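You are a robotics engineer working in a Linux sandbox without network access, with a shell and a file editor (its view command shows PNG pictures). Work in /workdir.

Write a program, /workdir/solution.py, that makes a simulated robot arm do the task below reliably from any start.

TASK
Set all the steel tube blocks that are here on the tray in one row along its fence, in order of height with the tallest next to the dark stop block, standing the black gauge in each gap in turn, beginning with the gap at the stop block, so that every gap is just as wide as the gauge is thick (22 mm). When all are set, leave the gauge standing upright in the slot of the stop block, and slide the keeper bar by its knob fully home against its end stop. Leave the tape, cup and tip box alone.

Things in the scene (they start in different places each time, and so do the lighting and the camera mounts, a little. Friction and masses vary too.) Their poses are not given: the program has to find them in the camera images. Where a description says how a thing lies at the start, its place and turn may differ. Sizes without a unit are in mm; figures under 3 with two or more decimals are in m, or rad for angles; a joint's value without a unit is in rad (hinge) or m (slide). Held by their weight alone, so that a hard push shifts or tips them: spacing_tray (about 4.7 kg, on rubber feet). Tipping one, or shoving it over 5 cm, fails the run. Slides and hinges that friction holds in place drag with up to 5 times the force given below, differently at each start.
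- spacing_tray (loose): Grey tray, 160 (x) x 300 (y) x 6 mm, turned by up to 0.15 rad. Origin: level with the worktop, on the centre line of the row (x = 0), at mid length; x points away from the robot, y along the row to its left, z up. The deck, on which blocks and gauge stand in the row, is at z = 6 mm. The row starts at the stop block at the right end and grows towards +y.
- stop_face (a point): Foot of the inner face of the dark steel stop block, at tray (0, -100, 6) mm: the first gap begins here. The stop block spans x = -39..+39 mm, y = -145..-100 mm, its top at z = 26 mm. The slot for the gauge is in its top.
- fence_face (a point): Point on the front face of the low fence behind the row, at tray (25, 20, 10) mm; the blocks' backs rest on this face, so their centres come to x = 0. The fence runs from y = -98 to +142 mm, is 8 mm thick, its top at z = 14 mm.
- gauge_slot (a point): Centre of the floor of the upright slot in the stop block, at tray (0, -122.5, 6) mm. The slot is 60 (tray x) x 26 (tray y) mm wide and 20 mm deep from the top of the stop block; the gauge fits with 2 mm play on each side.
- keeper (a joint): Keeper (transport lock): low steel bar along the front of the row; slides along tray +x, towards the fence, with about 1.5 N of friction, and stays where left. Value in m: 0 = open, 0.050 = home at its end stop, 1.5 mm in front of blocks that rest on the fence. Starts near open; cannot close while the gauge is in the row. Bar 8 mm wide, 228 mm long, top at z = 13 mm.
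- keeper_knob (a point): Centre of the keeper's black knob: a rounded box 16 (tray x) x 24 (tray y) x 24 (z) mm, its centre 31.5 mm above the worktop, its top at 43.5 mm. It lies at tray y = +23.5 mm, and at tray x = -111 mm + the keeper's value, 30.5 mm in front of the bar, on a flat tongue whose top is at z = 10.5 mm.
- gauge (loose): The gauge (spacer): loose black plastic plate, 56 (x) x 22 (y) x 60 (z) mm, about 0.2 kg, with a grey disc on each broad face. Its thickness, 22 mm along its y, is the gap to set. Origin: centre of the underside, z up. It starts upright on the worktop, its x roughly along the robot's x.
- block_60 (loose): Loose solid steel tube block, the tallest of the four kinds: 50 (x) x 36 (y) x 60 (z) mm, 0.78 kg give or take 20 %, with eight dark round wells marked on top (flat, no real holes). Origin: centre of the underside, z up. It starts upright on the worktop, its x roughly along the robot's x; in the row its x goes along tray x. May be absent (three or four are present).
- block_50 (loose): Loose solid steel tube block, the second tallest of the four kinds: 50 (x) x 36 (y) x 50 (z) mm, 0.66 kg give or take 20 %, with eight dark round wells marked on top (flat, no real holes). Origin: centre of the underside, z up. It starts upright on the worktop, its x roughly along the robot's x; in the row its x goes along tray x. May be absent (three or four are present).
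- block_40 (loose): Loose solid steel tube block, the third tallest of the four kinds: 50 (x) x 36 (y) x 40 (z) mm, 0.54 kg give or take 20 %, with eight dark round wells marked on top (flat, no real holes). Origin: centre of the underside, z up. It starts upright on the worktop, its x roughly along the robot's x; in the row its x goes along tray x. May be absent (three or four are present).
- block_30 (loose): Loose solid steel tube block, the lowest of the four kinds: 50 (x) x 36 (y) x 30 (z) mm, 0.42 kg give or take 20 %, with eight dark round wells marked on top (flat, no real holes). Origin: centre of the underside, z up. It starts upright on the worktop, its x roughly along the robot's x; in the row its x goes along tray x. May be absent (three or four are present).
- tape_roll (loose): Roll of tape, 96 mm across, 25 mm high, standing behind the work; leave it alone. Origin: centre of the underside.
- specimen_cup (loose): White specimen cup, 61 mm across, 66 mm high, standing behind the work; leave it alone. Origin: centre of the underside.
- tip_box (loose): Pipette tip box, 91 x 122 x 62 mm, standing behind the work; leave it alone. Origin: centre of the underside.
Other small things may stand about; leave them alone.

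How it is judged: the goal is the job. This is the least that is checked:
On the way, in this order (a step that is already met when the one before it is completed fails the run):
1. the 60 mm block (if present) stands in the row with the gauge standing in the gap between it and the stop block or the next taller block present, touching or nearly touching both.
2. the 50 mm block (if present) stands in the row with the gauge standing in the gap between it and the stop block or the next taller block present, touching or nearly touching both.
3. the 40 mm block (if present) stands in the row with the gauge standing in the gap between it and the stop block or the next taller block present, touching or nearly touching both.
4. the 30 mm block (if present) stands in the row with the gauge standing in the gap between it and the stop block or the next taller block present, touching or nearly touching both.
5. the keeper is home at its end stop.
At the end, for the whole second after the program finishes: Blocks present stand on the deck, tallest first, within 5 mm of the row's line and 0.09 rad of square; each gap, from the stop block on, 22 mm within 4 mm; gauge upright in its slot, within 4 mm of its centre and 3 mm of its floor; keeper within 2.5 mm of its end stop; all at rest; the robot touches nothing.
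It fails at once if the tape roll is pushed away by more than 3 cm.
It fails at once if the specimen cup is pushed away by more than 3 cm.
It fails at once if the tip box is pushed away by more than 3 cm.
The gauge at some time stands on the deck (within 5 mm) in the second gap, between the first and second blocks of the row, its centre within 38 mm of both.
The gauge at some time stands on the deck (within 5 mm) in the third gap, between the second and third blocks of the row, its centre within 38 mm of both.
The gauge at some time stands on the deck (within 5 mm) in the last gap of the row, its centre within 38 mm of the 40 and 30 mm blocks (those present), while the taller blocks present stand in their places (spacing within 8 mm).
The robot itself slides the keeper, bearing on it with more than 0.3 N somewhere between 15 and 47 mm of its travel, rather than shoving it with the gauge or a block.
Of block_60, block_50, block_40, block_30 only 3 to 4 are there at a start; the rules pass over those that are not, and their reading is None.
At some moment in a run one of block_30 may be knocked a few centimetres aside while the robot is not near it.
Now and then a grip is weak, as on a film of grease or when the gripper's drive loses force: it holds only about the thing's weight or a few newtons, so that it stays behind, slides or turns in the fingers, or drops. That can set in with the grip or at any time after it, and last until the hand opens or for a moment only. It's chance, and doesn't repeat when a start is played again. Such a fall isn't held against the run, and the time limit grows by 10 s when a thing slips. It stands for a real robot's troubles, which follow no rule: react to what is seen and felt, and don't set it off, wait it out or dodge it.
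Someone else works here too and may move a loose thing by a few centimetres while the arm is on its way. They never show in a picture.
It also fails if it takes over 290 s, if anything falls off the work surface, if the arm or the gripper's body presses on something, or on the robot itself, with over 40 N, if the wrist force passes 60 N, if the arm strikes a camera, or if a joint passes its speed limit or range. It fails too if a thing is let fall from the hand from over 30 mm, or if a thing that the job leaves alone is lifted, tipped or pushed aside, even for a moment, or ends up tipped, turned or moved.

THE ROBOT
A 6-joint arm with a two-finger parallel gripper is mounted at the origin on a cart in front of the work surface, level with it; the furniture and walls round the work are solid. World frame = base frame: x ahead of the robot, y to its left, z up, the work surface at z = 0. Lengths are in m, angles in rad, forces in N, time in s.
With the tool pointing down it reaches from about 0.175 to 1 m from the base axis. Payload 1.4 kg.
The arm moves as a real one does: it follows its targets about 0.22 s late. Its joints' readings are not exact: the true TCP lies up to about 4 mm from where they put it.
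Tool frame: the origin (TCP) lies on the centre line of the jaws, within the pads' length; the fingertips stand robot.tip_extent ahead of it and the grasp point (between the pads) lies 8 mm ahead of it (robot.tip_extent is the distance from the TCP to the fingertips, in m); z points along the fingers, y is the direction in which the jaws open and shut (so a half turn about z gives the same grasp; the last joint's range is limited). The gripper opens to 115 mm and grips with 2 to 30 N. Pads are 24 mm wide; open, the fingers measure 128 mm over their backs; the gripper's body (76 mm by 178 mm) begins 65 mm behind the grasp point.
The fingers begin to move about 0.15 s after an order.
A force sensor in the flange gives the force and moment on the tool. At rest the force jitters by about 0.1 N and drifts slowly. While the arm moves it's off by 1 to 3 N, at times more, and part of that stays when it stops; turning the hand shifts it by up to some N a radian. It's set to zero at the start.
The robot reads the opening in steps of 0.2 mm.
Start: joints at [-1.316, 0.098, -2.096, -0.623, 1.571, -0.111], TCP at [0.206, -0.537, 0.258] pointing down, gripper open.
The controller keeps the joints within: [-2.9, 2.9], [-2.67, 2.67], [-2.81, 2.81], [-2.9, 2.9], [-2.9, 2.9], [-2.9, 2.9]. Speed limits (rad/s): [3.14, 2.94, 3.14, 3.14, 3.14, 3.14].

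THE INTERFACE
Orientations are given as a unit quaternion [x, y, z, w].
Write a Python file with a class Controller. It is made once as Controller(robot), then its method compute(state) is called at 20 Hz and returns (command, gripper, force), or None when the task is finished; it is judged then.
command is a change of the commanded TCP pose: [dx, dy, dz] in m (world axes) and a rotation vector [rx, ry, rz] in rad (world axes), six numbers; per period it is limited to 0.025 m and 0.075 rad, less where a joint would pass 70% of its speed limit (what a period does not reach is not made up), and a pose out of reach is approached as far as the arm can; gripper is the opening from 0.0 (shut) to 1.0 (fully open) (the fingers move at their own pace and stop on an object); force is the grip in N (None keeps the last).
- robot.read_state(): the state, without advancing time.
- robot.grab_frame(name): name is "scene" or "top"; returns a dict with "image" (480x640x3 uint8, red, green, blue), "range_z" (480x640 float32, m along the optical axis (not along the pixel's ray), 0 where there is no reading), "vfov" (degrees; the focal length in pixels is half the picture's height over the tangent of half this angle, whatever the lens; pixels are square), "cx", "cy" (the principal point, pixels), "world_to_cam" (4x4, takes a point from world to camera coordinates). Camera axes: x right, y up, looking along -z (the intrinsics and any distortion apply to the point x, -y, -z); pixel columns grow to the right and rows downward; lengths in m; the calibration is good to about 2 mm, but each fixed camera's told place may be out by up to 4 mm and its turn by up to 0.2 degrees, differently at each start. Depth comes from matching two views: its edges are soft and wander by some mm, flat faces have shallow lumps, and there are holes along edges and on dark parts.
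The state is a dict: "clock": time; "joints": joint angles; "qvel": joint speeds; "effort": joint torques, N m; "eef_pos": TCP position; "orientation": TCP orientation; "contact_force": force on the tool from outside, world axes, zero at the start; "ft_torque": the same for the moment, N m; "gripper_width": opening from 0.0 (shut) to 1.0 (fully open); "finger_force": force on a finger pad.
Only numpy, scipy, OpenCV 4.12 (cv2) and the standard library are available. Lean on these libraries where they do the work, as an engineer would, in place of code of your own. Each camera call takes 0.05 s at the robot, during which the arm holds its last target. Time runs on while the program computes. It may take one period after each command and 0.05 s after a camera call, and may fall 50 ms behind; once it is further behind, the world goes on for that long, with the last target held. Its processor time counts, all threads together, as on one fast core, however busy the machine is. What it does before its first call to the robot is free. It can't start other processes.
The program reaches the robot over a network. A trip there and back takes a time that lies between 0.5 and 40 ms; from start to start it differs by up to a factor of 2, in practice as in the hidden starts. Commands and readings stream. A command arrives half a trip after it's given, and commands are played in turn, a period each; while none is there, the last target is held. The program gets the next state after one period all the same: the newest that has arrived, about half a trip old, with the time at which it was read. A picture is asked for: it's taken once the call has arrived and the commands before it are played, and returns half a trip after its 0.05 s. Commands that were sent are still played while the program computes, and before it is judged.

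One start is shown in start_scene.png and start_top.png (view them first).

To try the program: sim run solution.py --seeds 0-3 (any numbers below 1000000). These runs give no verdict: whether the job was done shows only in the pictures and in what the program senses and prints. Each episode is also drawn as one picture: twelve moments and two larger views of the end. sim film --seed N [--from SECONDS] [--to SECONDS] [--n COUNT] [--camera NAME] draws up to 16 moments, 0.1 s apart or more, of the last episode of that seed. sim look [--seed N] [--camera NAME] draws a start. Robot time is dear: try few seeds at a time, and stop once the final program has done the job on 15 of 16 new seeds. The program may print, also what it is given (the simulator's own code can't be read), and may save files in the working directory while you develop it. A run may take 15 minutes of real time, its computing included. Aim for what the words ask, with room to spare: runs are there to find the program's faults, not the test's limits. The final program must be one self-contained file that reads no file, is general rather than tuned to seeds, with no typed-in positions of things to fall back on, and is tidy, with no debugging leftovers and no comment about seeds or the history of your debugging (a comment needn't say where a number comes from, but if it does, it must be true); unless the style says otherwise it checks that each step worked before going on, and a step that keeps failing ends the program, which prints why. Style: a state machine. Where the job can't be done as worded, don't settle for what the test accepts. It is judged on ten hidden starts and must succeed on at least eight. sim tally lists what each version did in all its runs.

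View /workdir/start_scene.png

View /workdir/start_top.png

```bash
cd /workdir; ls -la; sim --help; sim run --help; sim look --help; sim film --help; python3 -c "import sys,numpy,scipy,cv2;print(sys.version,numpy.__version__,scipy.__version__)"; nproc
```

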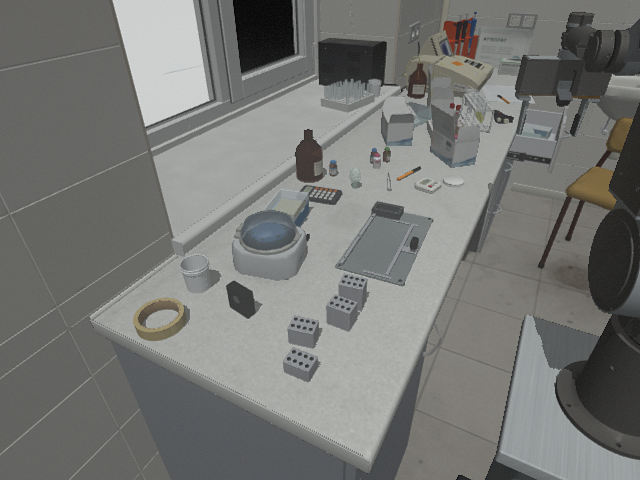

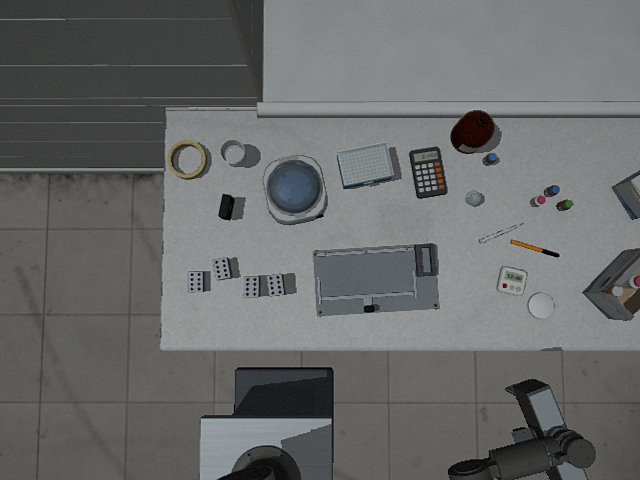

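```text
total 900
drwxr-xr-x  3 agent agent   4096 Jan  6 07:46 .
drwxr-xr-x 23 root  root    4096 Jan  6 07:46 ..
drwxr-xr-x  2 agent agent   4096 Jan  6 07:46 pics
-rw-r--r--  1 agent agent 459315 Jan  1  1970 start_scene.png
-rw-r--r--  1 agent agent 442596 Jan  1  1970 start_top.png
usage: sim [-h] {run,look,film,tally} ...

positional arguments:
  {run,look,film,tally}

options:
  -h, --help            show this help message and exit
usage: sim run [-h] [--seeds SEEDS] [--film] program

positional arguments:
  program

options:
  -h, --help     show this help message and exit
  --seeds SEEDS
  --film
usage: sim look [-h] [--seed SEED] [--camera CAMERA]

options:
  -h, --help       show this help message and exit
  --seed SEED
  --camera CAMERA
usage: sim film [-h] [--seed SEED] [--from START] [--to STOP] [--n N]
                [--camera CAMERA]

options:
  -h, --help       show this help message and exit
  --seed SEED
  --from START
  --to STOP
  --n N
  --camera CAMERA
3.13.15 (main, Aug  5 2026, 12:25:43) [GCC 15.3.0] 2.3.5 1.16.1
4
```

```bash
cd /workdir; mkdir -p data; cat > grab.py <<'E'
import numpy as np, pickle, time, os
class Controller:
    def __init__(s, robot):
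        s.r=robot
        print([a for a in dir(robot) if not a.startswith('_')], robot.tip_extent)
    def compute(s, st):
        print(st)
        d={'st':st,'top':[s.r.grab_frame('top') for i in range(4)],'scene':[s.r.grab_frame('scene') for i in range(4)]}
        n=len(os.listdir('/workdir/data'))
        pickle.dump(d,open('/workdir/data/g%d_%d.pkl'%(n,int(time.time()*1000)%100000),'wb'))
        for k in ('top','scene'):
            print({a:b for a,b in d[k][0].items() if a not in('image','range_z')})
        return None
E
time sim run grab.py --seeds 0-7; ls data pics
```

```text
seed 0: ran (1.82 s)
  peaks (forces smoothed over 0.04 s; joint_speed as a share of its limit): {'wrist_N': 0.02, 'joint_speed': 0.0}
  printed:
    ['IKError', 'grab_frame', 'read_state', 'tip_extent'] 0.019
    {'clock': 0.0, 'joints': array([-1.31640248,  0.09791591, -2.09715075, -0.62241923,  1.57079918,
           -0.11140539]), 'qvel': array([ 6.03502387e-04, -3.85603520e-04, -1.40965690e-03, -3.75601885e-04,
           -7.84819144e-04, -7.23650741e-05]), 'effort': array([ 4.69000050e-02, -2.09201899e+01,  1.40993512e+01, -2.33759319e+00,
           -9.63906389e-03,  2.36868251e-02]), 'eef_pos': array([ 0.20548797, -0.53625779,  0.25668236]), 'orientation': array([ 8.23921902e-01, -5.66702605e-01, -6.98606676e-04, -6.07121370e-04]), 'contact_force': array([0., 0., 0.]), 'ft_torque': array([-7.53359008e-05, -1.06000019e-03,  6.41205140e-04]), 'finger_force': 0.0, 'gripper_width': 0.9993397046046916}
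    {'vfov': 46.28715670890071, 'cx': 316.21938590959996, 'cy': 238.66751565340775, 'world_to_cam': array([[ 0.00408998, -0.9999898 ,  0.00191543, -0.12103713],
           [ 0.99521138,  0.00425749,  0.09765336, -0.60268917],
           [-0.09766052,  0.00150685,  0.99521865, -1.30747703],
           [ 0.        ,  0.        ,  0.        ,  1.        ]])}
    {'vfov': 59.53975777169972, 'cx': 320.34823390657635, 'cy': 242.32446154415535, 'world_to_cam': array([[-0.8926335 , -0.45030068, -0.02085016,  0.44289809],
           [ 0.24587271, -0.52511938,  0.81473692, -0.2580657 ],
           [-0.37782541,  0.72213498,  0.5794558 , -0.66405532],
           [ 0.        ,  0.        ,  0.        ,  1.        ]])}
seed 1: ran (1.87 s)
  peaks (forces smoothed over 0.04 s; joint_speed as a share of its limit): {'wrist_N': 0.02, 'joint_speed': 0.0}
  printed:
    ['IKError', 'grab_frame', 'read_state', 'tip_extent'] 0.019
    {'clock': 0.0, 'joints': array([-1.31639975,  0.09791841, -2.09715456, -0.62242195,  1.57079996,
           -0.11139817]), 'qvel': array([-2.58306664e-04,  2.21911756e-04, -1.22584789e-03,  9.12071975e-05,
            1.61332643e-03,  1.01504004e-03]), 'effort': array([  0.05976005, -20.99795454,  14.12870229,  -2.32878626,
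             0.05589288,   0.05519043]), 'eef_pos': array([ 0.20548926, -0.53625598,  0.25667938]), 'orientation': array([ 8.23920628e-01, -5.66704455e-01, -6.99714517e-04, -6.08585191e-04]), 'contact_force': array([0., 0., 0.]), 'ft_torque': array([0.01228601, 0.0081902 , 0.0046295 ]), 'finger_force': 0.0, 'gripper_width': 0.9993397046046916}
    {'vfov': 46.28715670890071, 'cx': 316.21938590959996, 'cy': 238.66751565340775, 'world_to_cam': array([[-0.01934504, -0.99979188,  0.00647837, -0.12752639],
           [ 0.99714817, -0.01882032,  0.07308439, -0.57511875],
           [-0.07294726,  0.00787372,  0.99730472, -1.31811052],
           [ 0.        ,  0.        ,  0.        ,  1.        ]])}
    {'vfov': 59.53975777169972, 'cx': 320.34823390657635, 'cy': 242.32446154415535, 'world_to_cam': array([[-0.86915451, -0.49452668, -0.00371495,  0.47382047],
           [ 0.28659195, -0.5097927 ,  0.81115748, -0.27172838],
           [-0.40303287,  0.70395651,  0.58481599, -0.66121772],
           [ 0.        ,  0.        ,  0.        ,  1.        ]])}
seed 2: ran (1.88 s)
  peaks (forces smoothed over 0.04 s; joint_speed as a share of its limit): {'wrist_N': 0.02, 'joint_speed': 0.0}
  printed:
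    ['IKError', 'grab_frame', 'read_state', 'tip_extent'] 0.019
    {'clock': 0.0, 'joints': array([-1.31639608,  0.09791851, -2.0971528 , -0.62241949,  1.57079699,
           -0.11139598]), 'qvel': array([-0.00041372, -0.00055618,  0.00063087,  0.00059272,  0.00100946,
           -0.00098874]), 'effort': array([ 4.71130451e-02, -2.10502288e+01,  1.40970337e+01, -2.33877541e+00,
           -4.25801231e-03, -4.27522644e-02]), 'eef_pos': array([ 0.20549076, -0.53625568,  0.25667984]), 'orientation': array([ 8.23921049e-01, -5.66703842e-01, -7.00991170e-04, -6.07722775e-04]), 'contact_force': array([0., 0., 0.]), 'ft_torque': array([-0.0001886 ,  0.00178489,  0.00134597]), 'finger_force': 0.0, 'gripper_width': 0.9993397046046916}
    {'vfov': 46.28715670890071, 'cx': 316.21938590959996, 'cy': 238.66751565340775, 'world_to_cam': array([[-0.02903068, -0.99956552, -0.00509777, -0.11406339],
           [ 0.99518892, -0.02938024,  0.09346558, -0.59048072],
           [-0.09357474, -0.00235987,  0.99560946, -1.33530524],
           [ 0.        ,  0.        ,  0.        ,  1.        ]])}
    {'vfov': 59.53975777169972, 'cx': 320.34823390657635, 'cy': 242.32446154415535, 'world_to_cam': array([[-0.87530878, -0.48355818,  0.00245354,  0.43881588],
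           [ 0.28545488, -0.51260495,  0.80978496, -0.27849822],
           [-0.39032045,  0.70951226,  0.58672165, -0.66540741],
           [ 0.        ,  0.        ,  0.        ,  1.        ]])}
seed 3: ran (1.87 s)
  peaks (forces smoothed over 0.04 s; joint_speed as a share of its limit): {'wrist_N': 0.02, 'joint_speed': 0.0}
  printed:
    ['IKError', 'grab_frame', 'read_state', 'tip_extent'] 0.019
    {'clock': 0.0, 'joints': array([-1.31639872,  0.09791801, -2.09715553, -0.6224198 ,  1.57080363,
           -0.11139961]), 'qvel': array([-6.18955916e-04,  6.24899072e-04, -2.52470806e-05,  8.40801806e-04,
            8.12740764e-06, -6.96074178e-04]), 'effort': array([-2.52150680e-03, -2.11380547e+01,  1.40836735e+01, -2.27224339e+00,
            2.37263898e-02, -8.53875225e-03]), 'eef_pos': array([ 0.20549029, -0.53625477,  0.25667873]), 'orientation': array([ 8.23921324e-01, -5.66703440e-01, -6.99541524e-04, -6.10866180e-04]), 'contact_force': array([0., 0., 0.]), 'ft_torque': array([-0.00967209,  0.00151492,  0.00737328]), 'finger_force': 0.0, 'gripper_width': 0.9993397046046916}
    {'vfov': 46.28715670890071, 'cx': 316.21938590959996, 'cy': 238.66751565340775, 'world_to_cam': array([[-0.01256358, -0.99990998, -0.00471063, -0.12258818],
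           [ 0.99666346, -0.01290248,  0.08059452, -0.58619023],
           [-0.08064804, -0.00368235,  0.99673584, -1.33708772],
           [ 0.        ,  0.        ,  0.        ,  1.        ]])}
    {'vfov': 59.53975777169972, 'cx': 320.34823390657635, 'cy': 242.32446154415535, 'world_to_cam': array([[-0.86840889, -0.49551044,  0.01831405,  0.4473471 ],
           [ 0.30289654, -0.5008759 ,  0.8107879 , -0.28943687],
           [-0.3925808 ,  0.70964268,  0.58505349, -0.670872  ],
           [ 0.        ,  0.        ,  0.        ,  1.        ]])}
seed 4: ran (1.81 s)
  peaks (forces smoothed over 0.04 s; joint_speed as a share of its limit): {'wrist_N': 0.02, 'joint_speed': 0.0}
  printed:
    ['IKError', 'grab_frame', 'read_state', 'tip_extent'] 0.019
    {'clock': 0.0, 'joints': array([-1.31639911,  0.09791853, -2.09715358, -0.62241761,  1.57080053,
           -0.11139979]), 'qvel': array([-0.0001559 ,  0.00029733, -0.00051611, -0.00041321, -0.00032088,
            0.00022408]), 'effort': array([  0.03677084, -21.09624144,  14.08340789,  -2.31525813,
            -0.05729334,  -0.03248626]), 'eef_pos': array([ 0.20548962, -0.53625544,  0.25667911]), 'orientation': array([ 8.23921269e-01, -5.66703520e-01, -7.00839691e-04, -6.09937286e-04]), 'contact_force': array([0., 0., 0.]), 'ft_torque': array([ 0.00171575, -0.00320903,  0.01501668]), 'finger_force': 0.0, 'gripper_width': 0.9993397046046916}
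    {'vfov': 46.28715670890071, 'cx': 316.21938590959996, 'cy': 238.66751565340775, 'world_to_cam': array([[-0.03153919, -0.99948596,  0.00575277, -0.12214326],
           [ 0.99452507, -0.03080792,  0.09985365, -0.61330797],
           [-0.09962509,  0.00887058,  0.9949855 , -1.29946052],
           [ 0.        ,  0.        ,  0.        ,  1.        ]])}
    {'vfov': 59.53975777169972, 'cx': 320.34823390657635, 'cy': 242.32446154415535, 'world_to_cam': array([[-0.87628723, -0.48175172,  0.00599776,  0.46035533],
           [ 0.28925615, -0.5161083 ,  0.80620289, -0.27918826],
           [-0.38529414,  0.70820019,  0.59160876, -0.6869567 ],
           [ 0.        ,  0.        ,  0.        ,  1.        ]])}
seed 5: ran (1.88 s)
  peaks (forces smoothed over 0.04 s; joint_speed as a share of its limit): {'wrist_N': 0.02, 'joint_speed': 0.0}
  printed:
    ['IKError', 'grab_frame', 'read_state', 'tip_extent'] 0.019
    {'clock': 0.0, 'joints': array([-1.31639852,  0.09791563, -2.09715428, -0.62242396,  1.57080104,
           -0.11140322]), 'qvel': array([ 3.18948135e-04,  1.31748411e-03, -7.69212042e-04, -9.69243409e-04,
            6.38417449e-04, -9.19597667e-05]), 'effort': array([  0.04263675, -21.20493127,  14.02400926,  -2.28792492,
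            -0.07320993,   0.02757482]), 'eef_pos': array([ 0.20549027, -0.53625623,  0.25668145]), 'orientation': array([ 8.23922411e-01, -5.66701866e-01, -6.97442918e-04, -6.07339359e-04]), 'contact_force': array([0., 0., 0.]), 'ft_torque': array([-0.01445192, -0.0050829 , -0.00123295]), 'finger_force': 0.0, 'gripper_width': 0.9993397046046916}
    {'vfov': 46.28715670890071, 'cx': 316.21938590959996, 'cy': 238.66751565340775, 'world_to_cam': array([[-0.01847526, -0.99982751,  0.00190159, -0.12318968],
           [ 0.99428945, -0.01817292,  0.10515811, -0.59577137],
           [-0.10510541,  0.00383355,  0.9944537 , -1.3287941 ],
           [ 0.        ,  0.        ,  0.        ,  1.        ]])}
    {'vfov': 59.53975777169972, 'cx': 320.34823390657635, 'cy': 242.32446154415535, 'world_to_cam': array([[-0.86915279, -0.49442097, -0.0110156 ,  0.47429486],
           [ 0.26710357, -0.48805991,  0.83093514, -0.2828586 ],
           [-0.41620803,  0.71926729,  0.55626024, -0.65817776],
           [ 0.        ,  0.        ,  0.        ,  1.        ]])}
seed 6: ran (1.83 s)
  peaks (forces smoothed over 0.04 s; joint_speed as a share of its limit): {'wrist_N': 0.02, 'joint_speed': 0.0}
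  printed:
    ['IKError', 'grab_frame', 'read_state', 'tip_extent'] 0.019
    {'clock': 0.0, 'joints': array([-1.31640272,  0.09791518, -2.09715438, -0.62242097,  1.57079608,
           -0.11139645]), 'qvel': array([-6.93410322e-04,  1.07670002e-03, -6.98214564e-05, -5.11611232e-04,
           -1.44932603e-04,  3.17057831e-04]), 'effort': array([ 1.83302132e-02, -2.11025006e+01,  1.40931100e+01, -2.25968385e+00,
            5.24970487e-02,  2.64835092e-02]), 'eef_pos': array([ 0.20548693, -0.53625674,  0.25668115]), 'orientation': array([ 8.23919300e-01, -5.66706388e-01, -7.00067804e-04, -6.06327034e-04]), 'contact_force': array([0., 0., 0.]), 'ft_torque': array([ 0.00178751, -0.00967145,  0.00666882]), 'finger_force': 0.0, 'gripper_width': 0.9993397046046916}
    {'vfov': 46.28715670890071, 'cx': 316.21938590959996, 'cy': 238.66751565340775, 'world_to_cam': array([[ 0.02305239, -0.99972798, -0.00354166, -0.1537663 ],
           [ 0.99559809,  0.02263496,  0.09095115, -0.57957656],
           [-0.09084624, -0.00562271,  0.99584906, -1.33715806],
           [ 0.        ,  0.        ,  0.        ,  1.        ]])}
    {'vfov': 59.53975777169972, 'cx': 320.34823390657635, 'cy': 242.32446154415535, 'world_to_cam': array([[-0.88545502, -0.46435908, -0.01844069,  0.47550234],
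           [ 0.25578002, -0.52009155,  0.81491187, -0.27464591],
           [-0.38800258,  0.71685104,  0.57929145, -0.68589576],
           [ 0.        ,  0.        ,  0.        ,  1.        ]])}
seed 7: ran (1.82 s)
  peaks (forces smoothed over 0.04 s; joint_speed as a share of its limit): {'wrist_N': 0.02, 'joint_speed': 0.0}
  printed:
    ['IKError', 'grab_frame', 'read_state', 'tip_extent'] 0.019
    {'clock': 0.0, 'joints': array([-1.31640172,  0.09791862, -2.09715497, -0.62242501,  1.57080055,
           -0.11140234]), 'qvel': array([-5.16654010e-04,  4.92999656e-05, -9.57851234e-05,  2.55309548e-04,
            1.28769952e-03, -7.92743862e-04]), 'effort': array([  0.03523097, -21.03563903,  14.04504309,  -2.20312812,
            -0.04969826,  -0.08250625]), 'eef_pos': array([ 0.20548842, -0.53625675,  0.25667956]), 'orientation': array([ 8.23921251e-01, -5.66703551e-01, -6.98594778e-04, -6.08010168e-04]), 'contact_force': array([0., 0., 0.]), 'ft_torque': array([ 0.01139708, -0.00397254, -0.01052297]), 'finger_force': 0.0, 'gripper_width': 0.9993397046046916}
    {'vfov': 46.28715670890071, 'cx': 316.21938590959996, 'cy': 238.66751565340775, 'world_to_cam': array([[-0.01663918, -0.9995212 ,  0.02608673, -0.14528617],
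           [ 0.99682253, -0.01455031,  0.07831437, -0.58289146],
           [-0.07789731,  0.02730693,  0.99658735, -1.30864669],
           [ 0.        ,  0.        ,  0.        ,  1.        ]])}
    {'vfov': 59.53975777169972, 'cx': 320.34823390657635, 'cy': 242.32446154415535, 'world_to_cam': array([[-0.86854407, -0.49549214, -0.01089694,  0.44726725],
           [ 0.2651978 , -0.48321266,  0.83437141, -0.289254  ],
           [-0.41869002,  0.72179849,  0.55109492, -0.64648306],
           [ 0.        ,  0.        ,  0.        ,  1.        ]])}
8 run
data:
g0_38345.pkl
g1_38346.pkl
g2_38745.pkl
g3_38952.pkl
g4_48685.pkl
g5_48697.pkl
g6_48949.pkl
g7_49465.pkl

pics:

real	0m21.723s
user	0m0.033s
sys	0m0.004s
```

```bash
cd /workdir; cat > v.py <<'E'
import numpy as np, pickle, glob, cv2
def cloud(f):
    z=f['range_z'].astype(float); F=240/np.tan(np.radians(f['vfov'])/2)
    u,v=np.meshgrid(np.arange(640),np.arange(480))
    P=np.stack([(u-f['cx'])/F*z,-(v-f['cy'])/F*z,-z],-1)
    T=np.linalg.inv(f['world_to_cam'])
    W=P@T[:3,:3].T+T[:3,3]; W[z==0]=np.nan
    return W
def load(): return [pickle.load(open(p,'rb')) for p in sorted(glob.glob('data/g*.pkl'))]
if __name__=='__main__':
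    D=load()
    ims=[cv2.resize(d['top'][0]['image'][90:370,130:530,::-1],None,fx=2,fy=2,interpolation=cv2.INTER_CUBIC) for d in D]
    cv2.imwrite('a.png',np.vstack([np.hstack(ims[i:i+2]) for i in range(0,8,2)]))
    d=D[0]; W=cloud(d['top'][0])
    h=cv2.applyColorMap(np.clip(np.nan_to_num((W[...,2]+.01)/.08*255),0,255).astype(np.uint8),cv2.COLORMAP_TURBO); h[np.isnan(W[...,2])]=0
    c=lambda a:cv2.resize(a[170:340,160:460],None,fx=5,fy=5,interpolation=cv2.INTER_NEAREST)
    cv2.imwrite('b.png',np.vstack([c(d['top'][0]['image'][...,::-1]),c(h)]))
    W=cloud(d['scene'][0])
    h=cv2.applyColorMap(np.clip(np.nan_to_num((W[...,2]+.01)/.08*255),0,255).astype(np.uint8),cv2.COLORMAP_TURBO); h[np.isnan(W[...,2])]=0
    c=lambda a:cv2.resize(a[180:400,180:480],None,fx=4,fy=4,interpolation=cv2.INTER_NEAREST)
    cv2.imwrite('c.png',np.vstack([c(d['scene'][0]['image'][...,::-1]),c(h)]))
    for k in('top','scene'):
        print(np.linalg.inv(d[k][0]['world_to_cam'])[:3,3])
        a,b=d[k][0],d[k][1]
        m=(a['range_z']>0)&(b['range_z']>0)
        print(np.std(a['image'].astype(float)-b['image']), np.median(abs(a['range_z']-b['range_z'])[m]))
E
python3 v.py
```

View /workdir/a.png

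View /workdir/b.png

View /workdir/c.png

```text
[ 0.47486072 -0.13506408  1.37938951]
2.2037906297853773 0.0036416054
[0.21277816 0.55277261 0.61897517]
2.1347210663341665 0.0021026134
```

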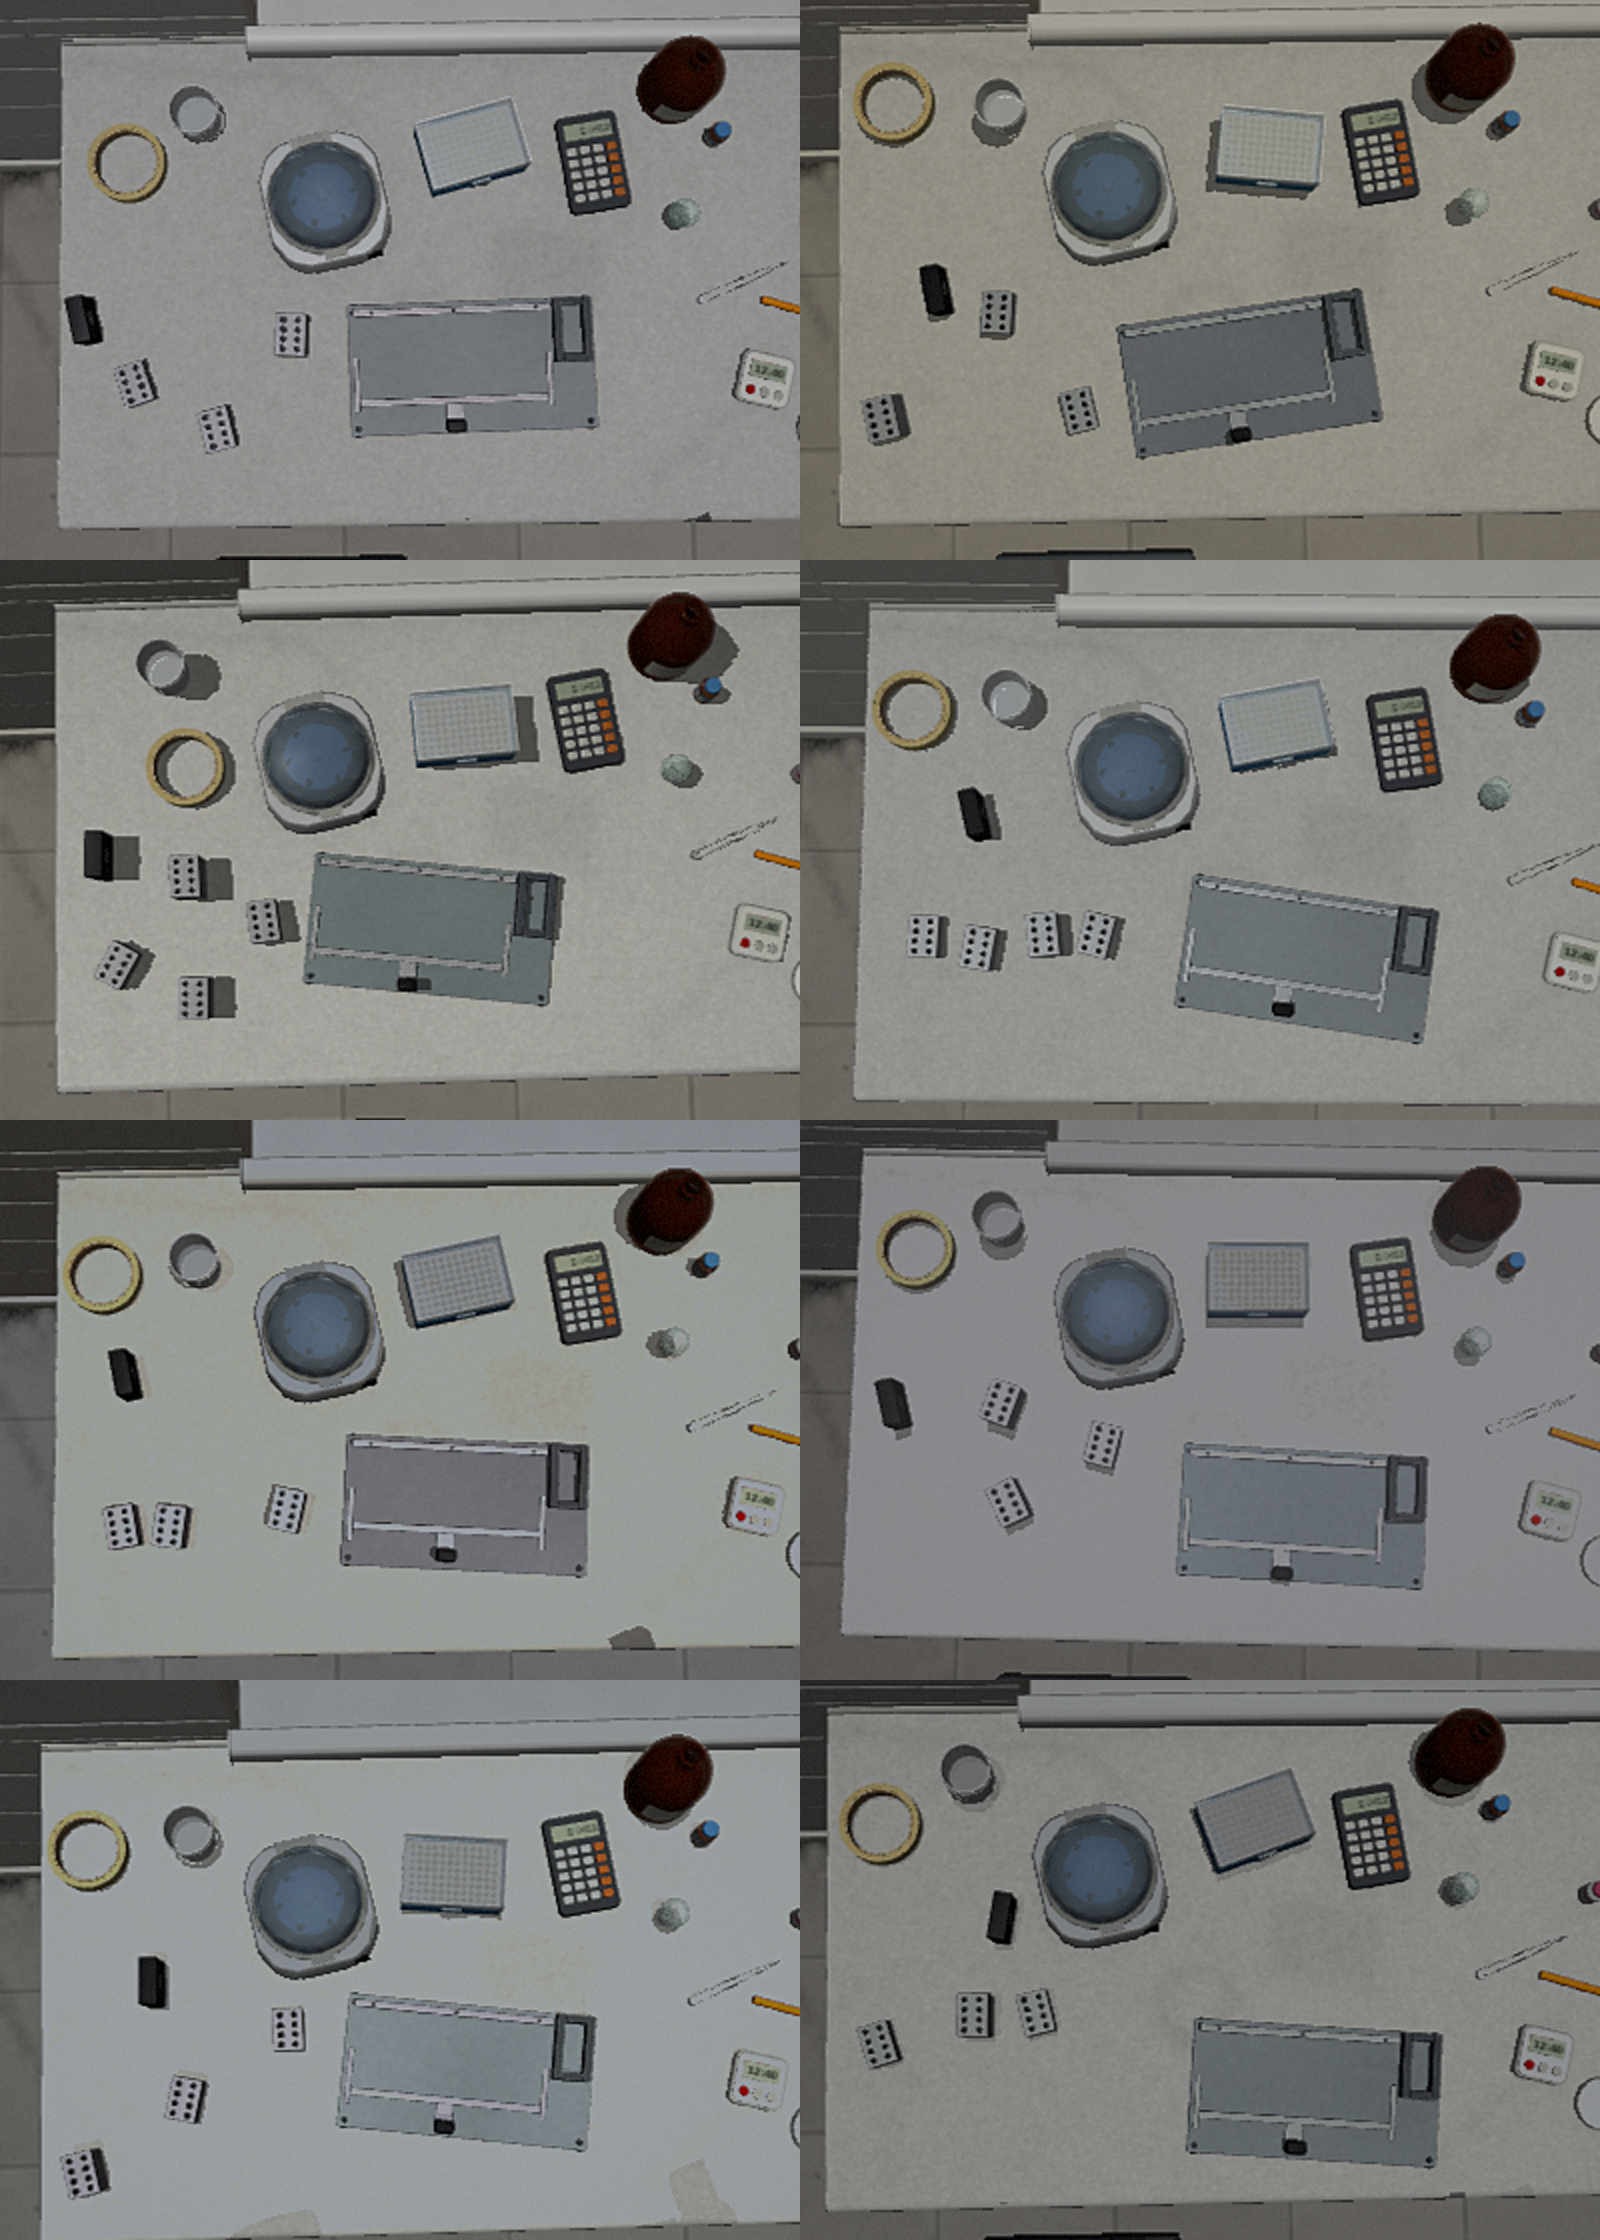

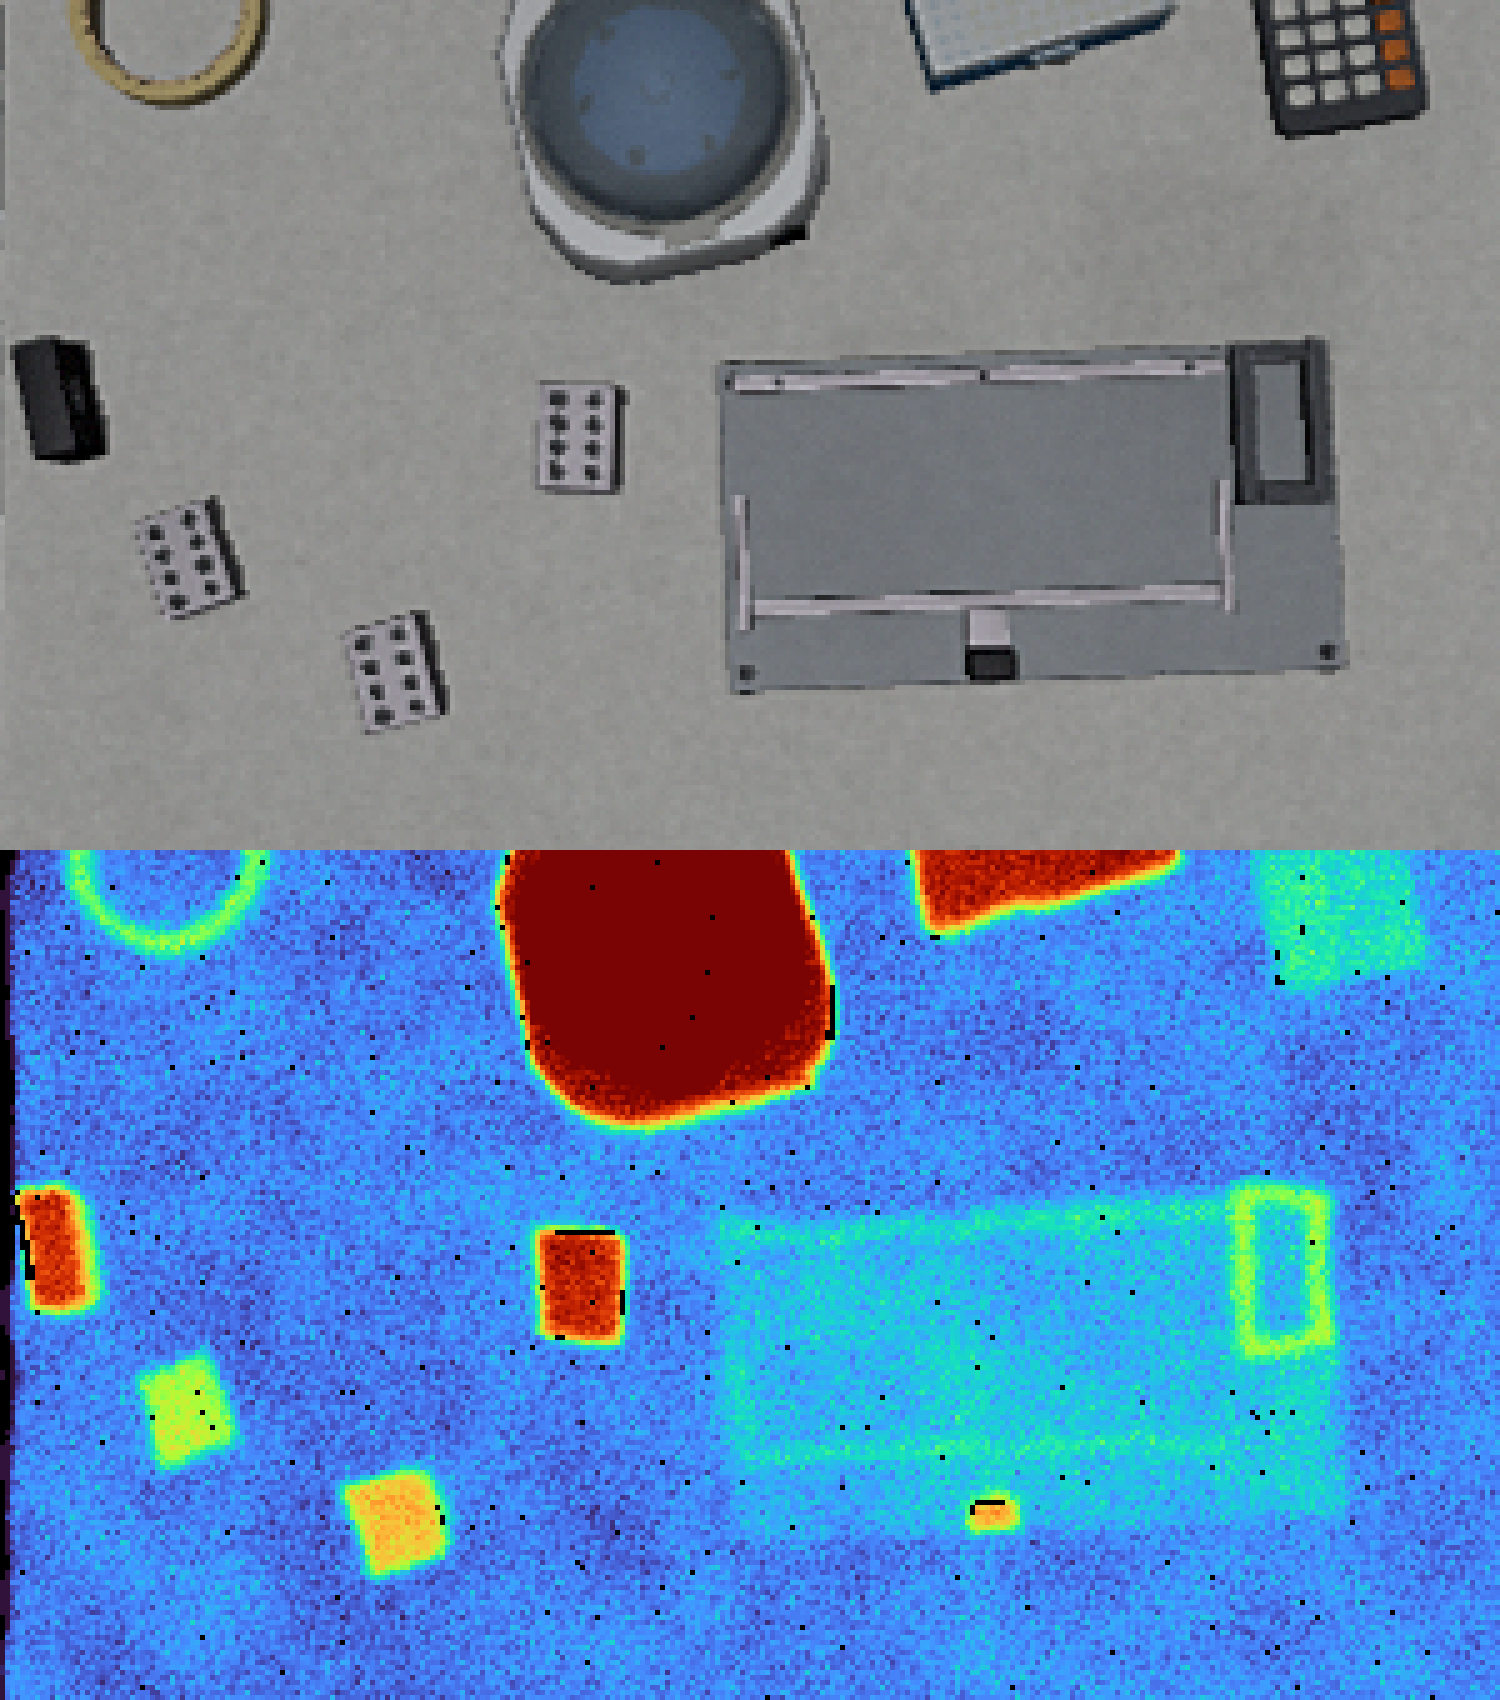

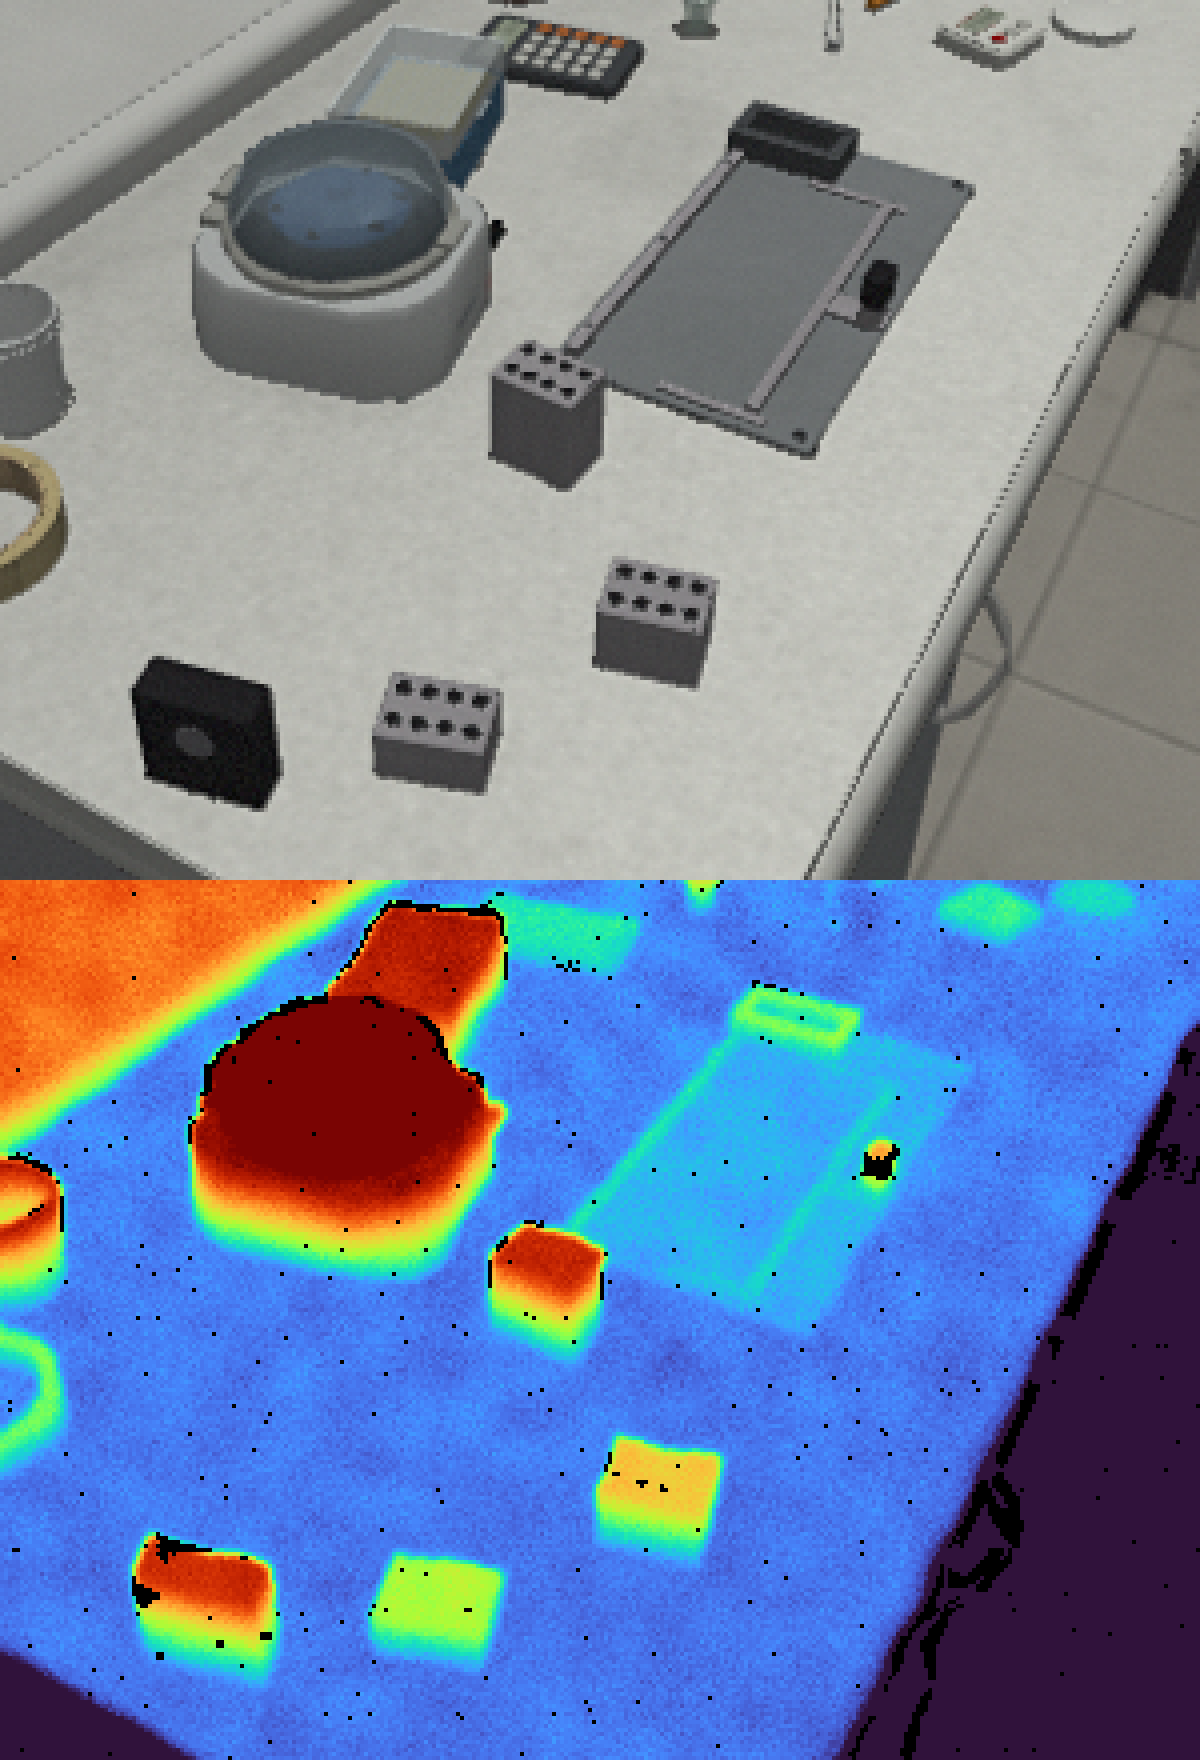

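```bash
cd /workdir; cat > t1.py <<'E'
from v import *
from scipy import ndimage as ni
def proj(f,P):
    F=240/np.tan(np.radians(f['vfov'])/2);T=f['world_to_cam'];c=P@T[:3,:3].T+T[:3,3]
    return (f['cx']+F*c[...,0]/-c[...,2]).astype(np.float32),(f['cy']-F*c[...,1]/-c[...,2]).astype(np.float32)
def rect(f,img,pose,xs,ys,z):
    X,Y=np.meshgrid(xs,ys,indexing='ij');c,s=np.cos(pose[2]),np.sin(pose[2])
    P=np.stack([pose[0]+c*X-s*Y,pose[1]+s*X+c*Y,X*0+z],-1)
    return cv2.remap(img,*proj(f,P),cv2.INTER_CUBIC)
D=load();out=[];ims=[]
xs=np.arange(-.135,.055,.003);ys=np.arange(-.165,.165,.003);X,Y=np.meshgrid(xs,ys,indexing='ij')
box=lambda a,b,c,d:(X>=a)&(X<=b)&(Y>=c)&(Y<=d)
T=np.ones_like(X,np.float32);T[box(-.12,.04,-.15,.15)]=.6;T[box(-.039,.039,-.145,-.1)]=.2;T[box(-.03,.03,-.1355,-.1095)]=.6;T[box(.025,.033,-.098,.142)]=1
for d in D:
    f=d['top'][0];g=np.mean([a['image'].mean(2) for a in d['top']],0).astype(np.float32)
    best=(0,)
    for th in np.arange(-.2,.2,.01):
        gx=np.arange(-.3,.3,.003);gy=np.arange(-.4,.4,.003)
        r=cv2.matchTemplate(rect(f,g,(.55,-.1,th),gx,gy,.008),T,cv2.TM_CCOEFF_NORMED)
        i,j=np.unravel_index(r.argmax(),r.shape)
        if r[i,j]>best[0]:
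            a,b=gx[i]-xs[0],gy[j]-ys[0];best=(r[i,j],.55+np.cos(th)*a-np.sin(th)*b,-.1+np.sin(th)*a+np.cos(th)*b,th)
    W=cloud(f)[...,2]; print(np.round(best,4), 'table z',np.nanmedian(W[abs(W)<.01]))
    ims.append(rect(f,g,best[1:],np.arange(.06,-.14,-.00025),np.arange(.17,-.17,-.00025),.012))
A=ims[0]/ims[0].mean();S=[A]
for im in ims[1:]:
    w=np.eye(2,3,dtype=np.float32);im=im/im.mean()
    _,w=cv2.findTransformECC(A,im,w,cv2.MOTION_EUCLIDEAN);S.append(cv2.warpAffine(im,w,A.shape[::-1],flags=cv2.INTER_LINEAR|cv2.WARP_INVERSE_MAP,borderMode=cv2.BORDER_REPLICATE))
cv2.imwrite('a.png',np.clip(np.vstack([np.mean(S,0),S[2]])*150,0,255))
E
python3 t1.py; sim look --seed 0 --camera foo
```

View /workdir/a.png

```text
[ 0.7263  0.5424 -0.2483  0.03  ] table z 0.003825649464817338
[ 0.8625  0.5215 -0.2202  0.14  ] table z -0.000839270447825391
[ 0.8138  0.5403 -0.2056 -0.12  ] table z -0.0011068896418158225
[ 0.7899  0.525  -0.2853 -0.15  ] table z 0.003441565664954238
[ 0.8093  0.5277 -0.2468 -0.07  ] table z -0.0016361991356295125
[ 0.7773  0.5089 -0.3005 -0.04  ] table z 0.00489202794973409
[ 0.7321  0.536  -0.2535 -0.13  ] table z 0.00038098423317900476
[ 0.7934  0.4831 -0.3249 -0.07  ] table z 4.032760839911553e-05
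[ WARN:0@3.466] global loadsave.cpp:1063 imwrite_ Unsupported depth image for selected encoder is fallbacked to CV_8U.
refused: cameras: scene, top
```

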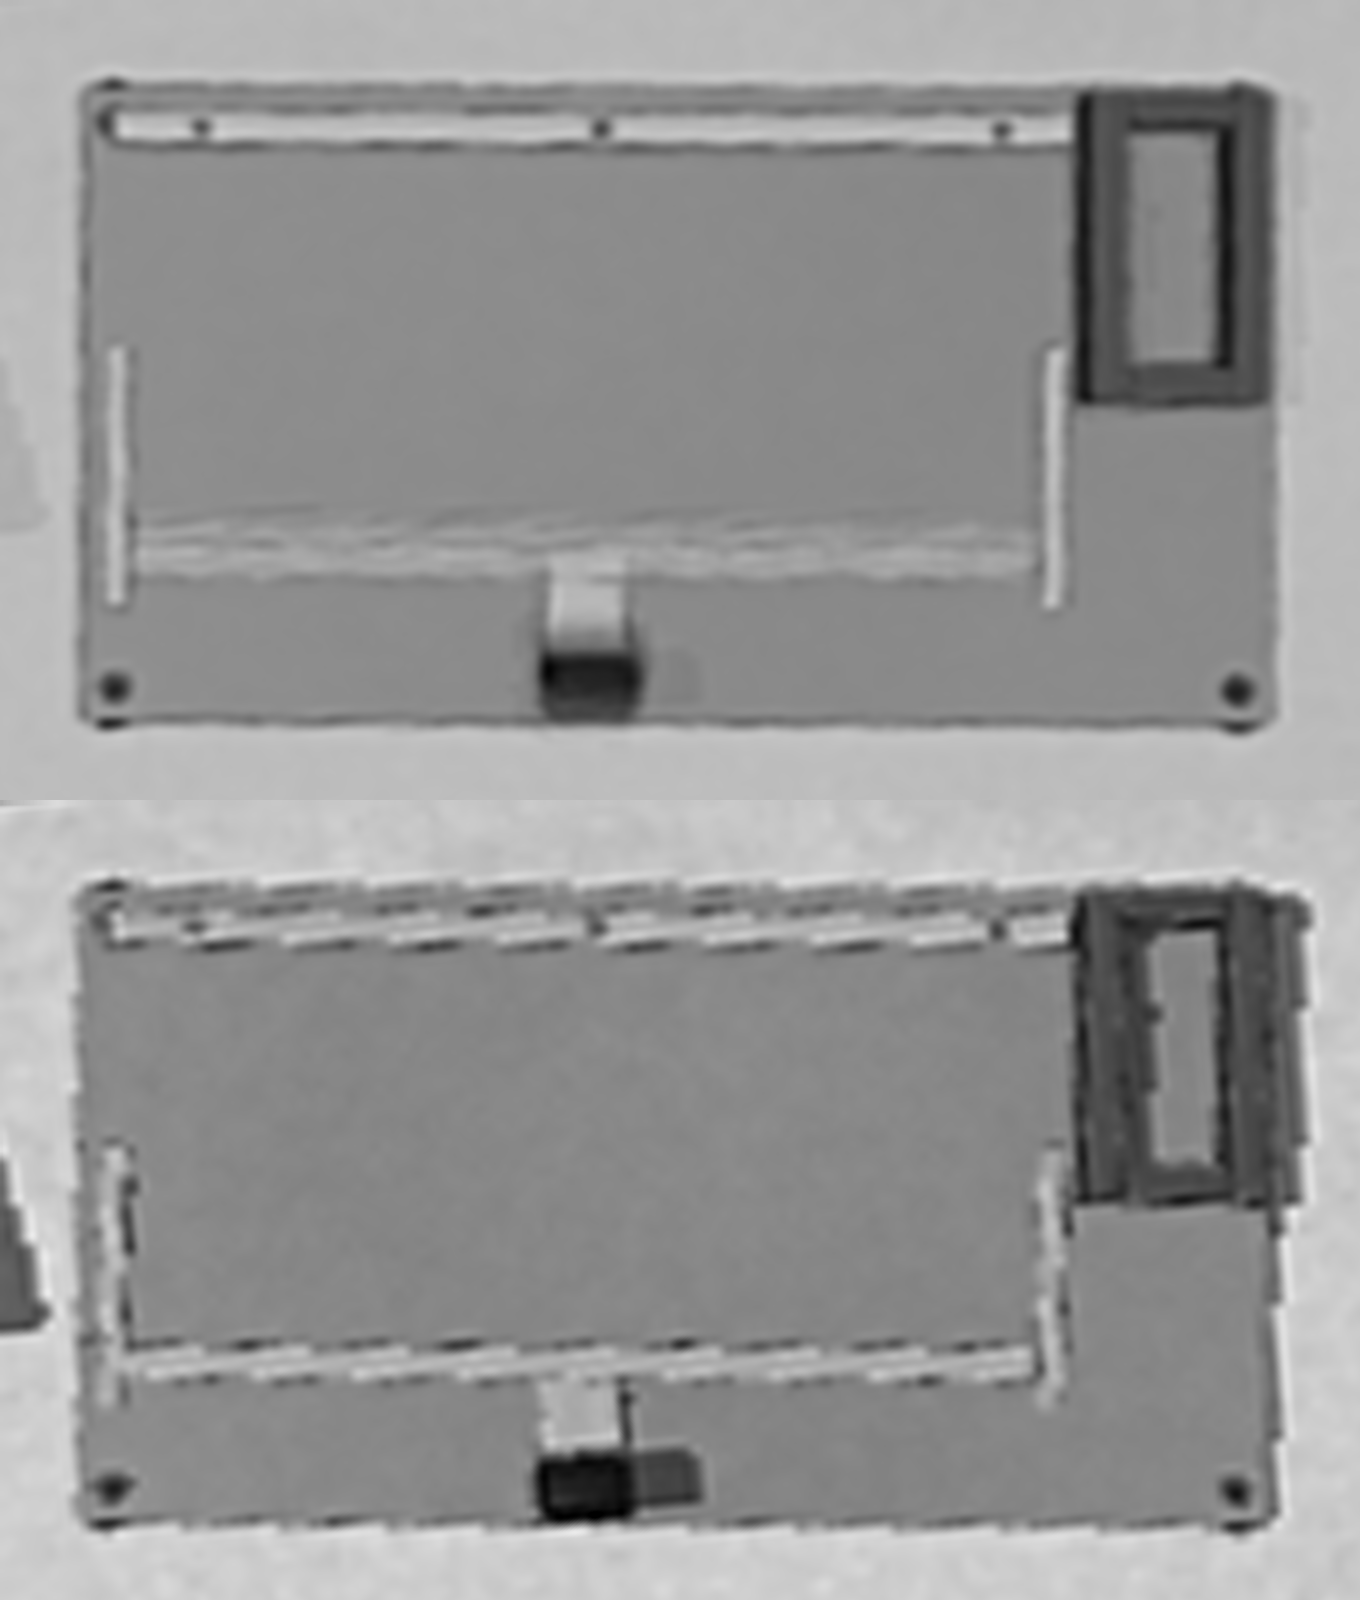

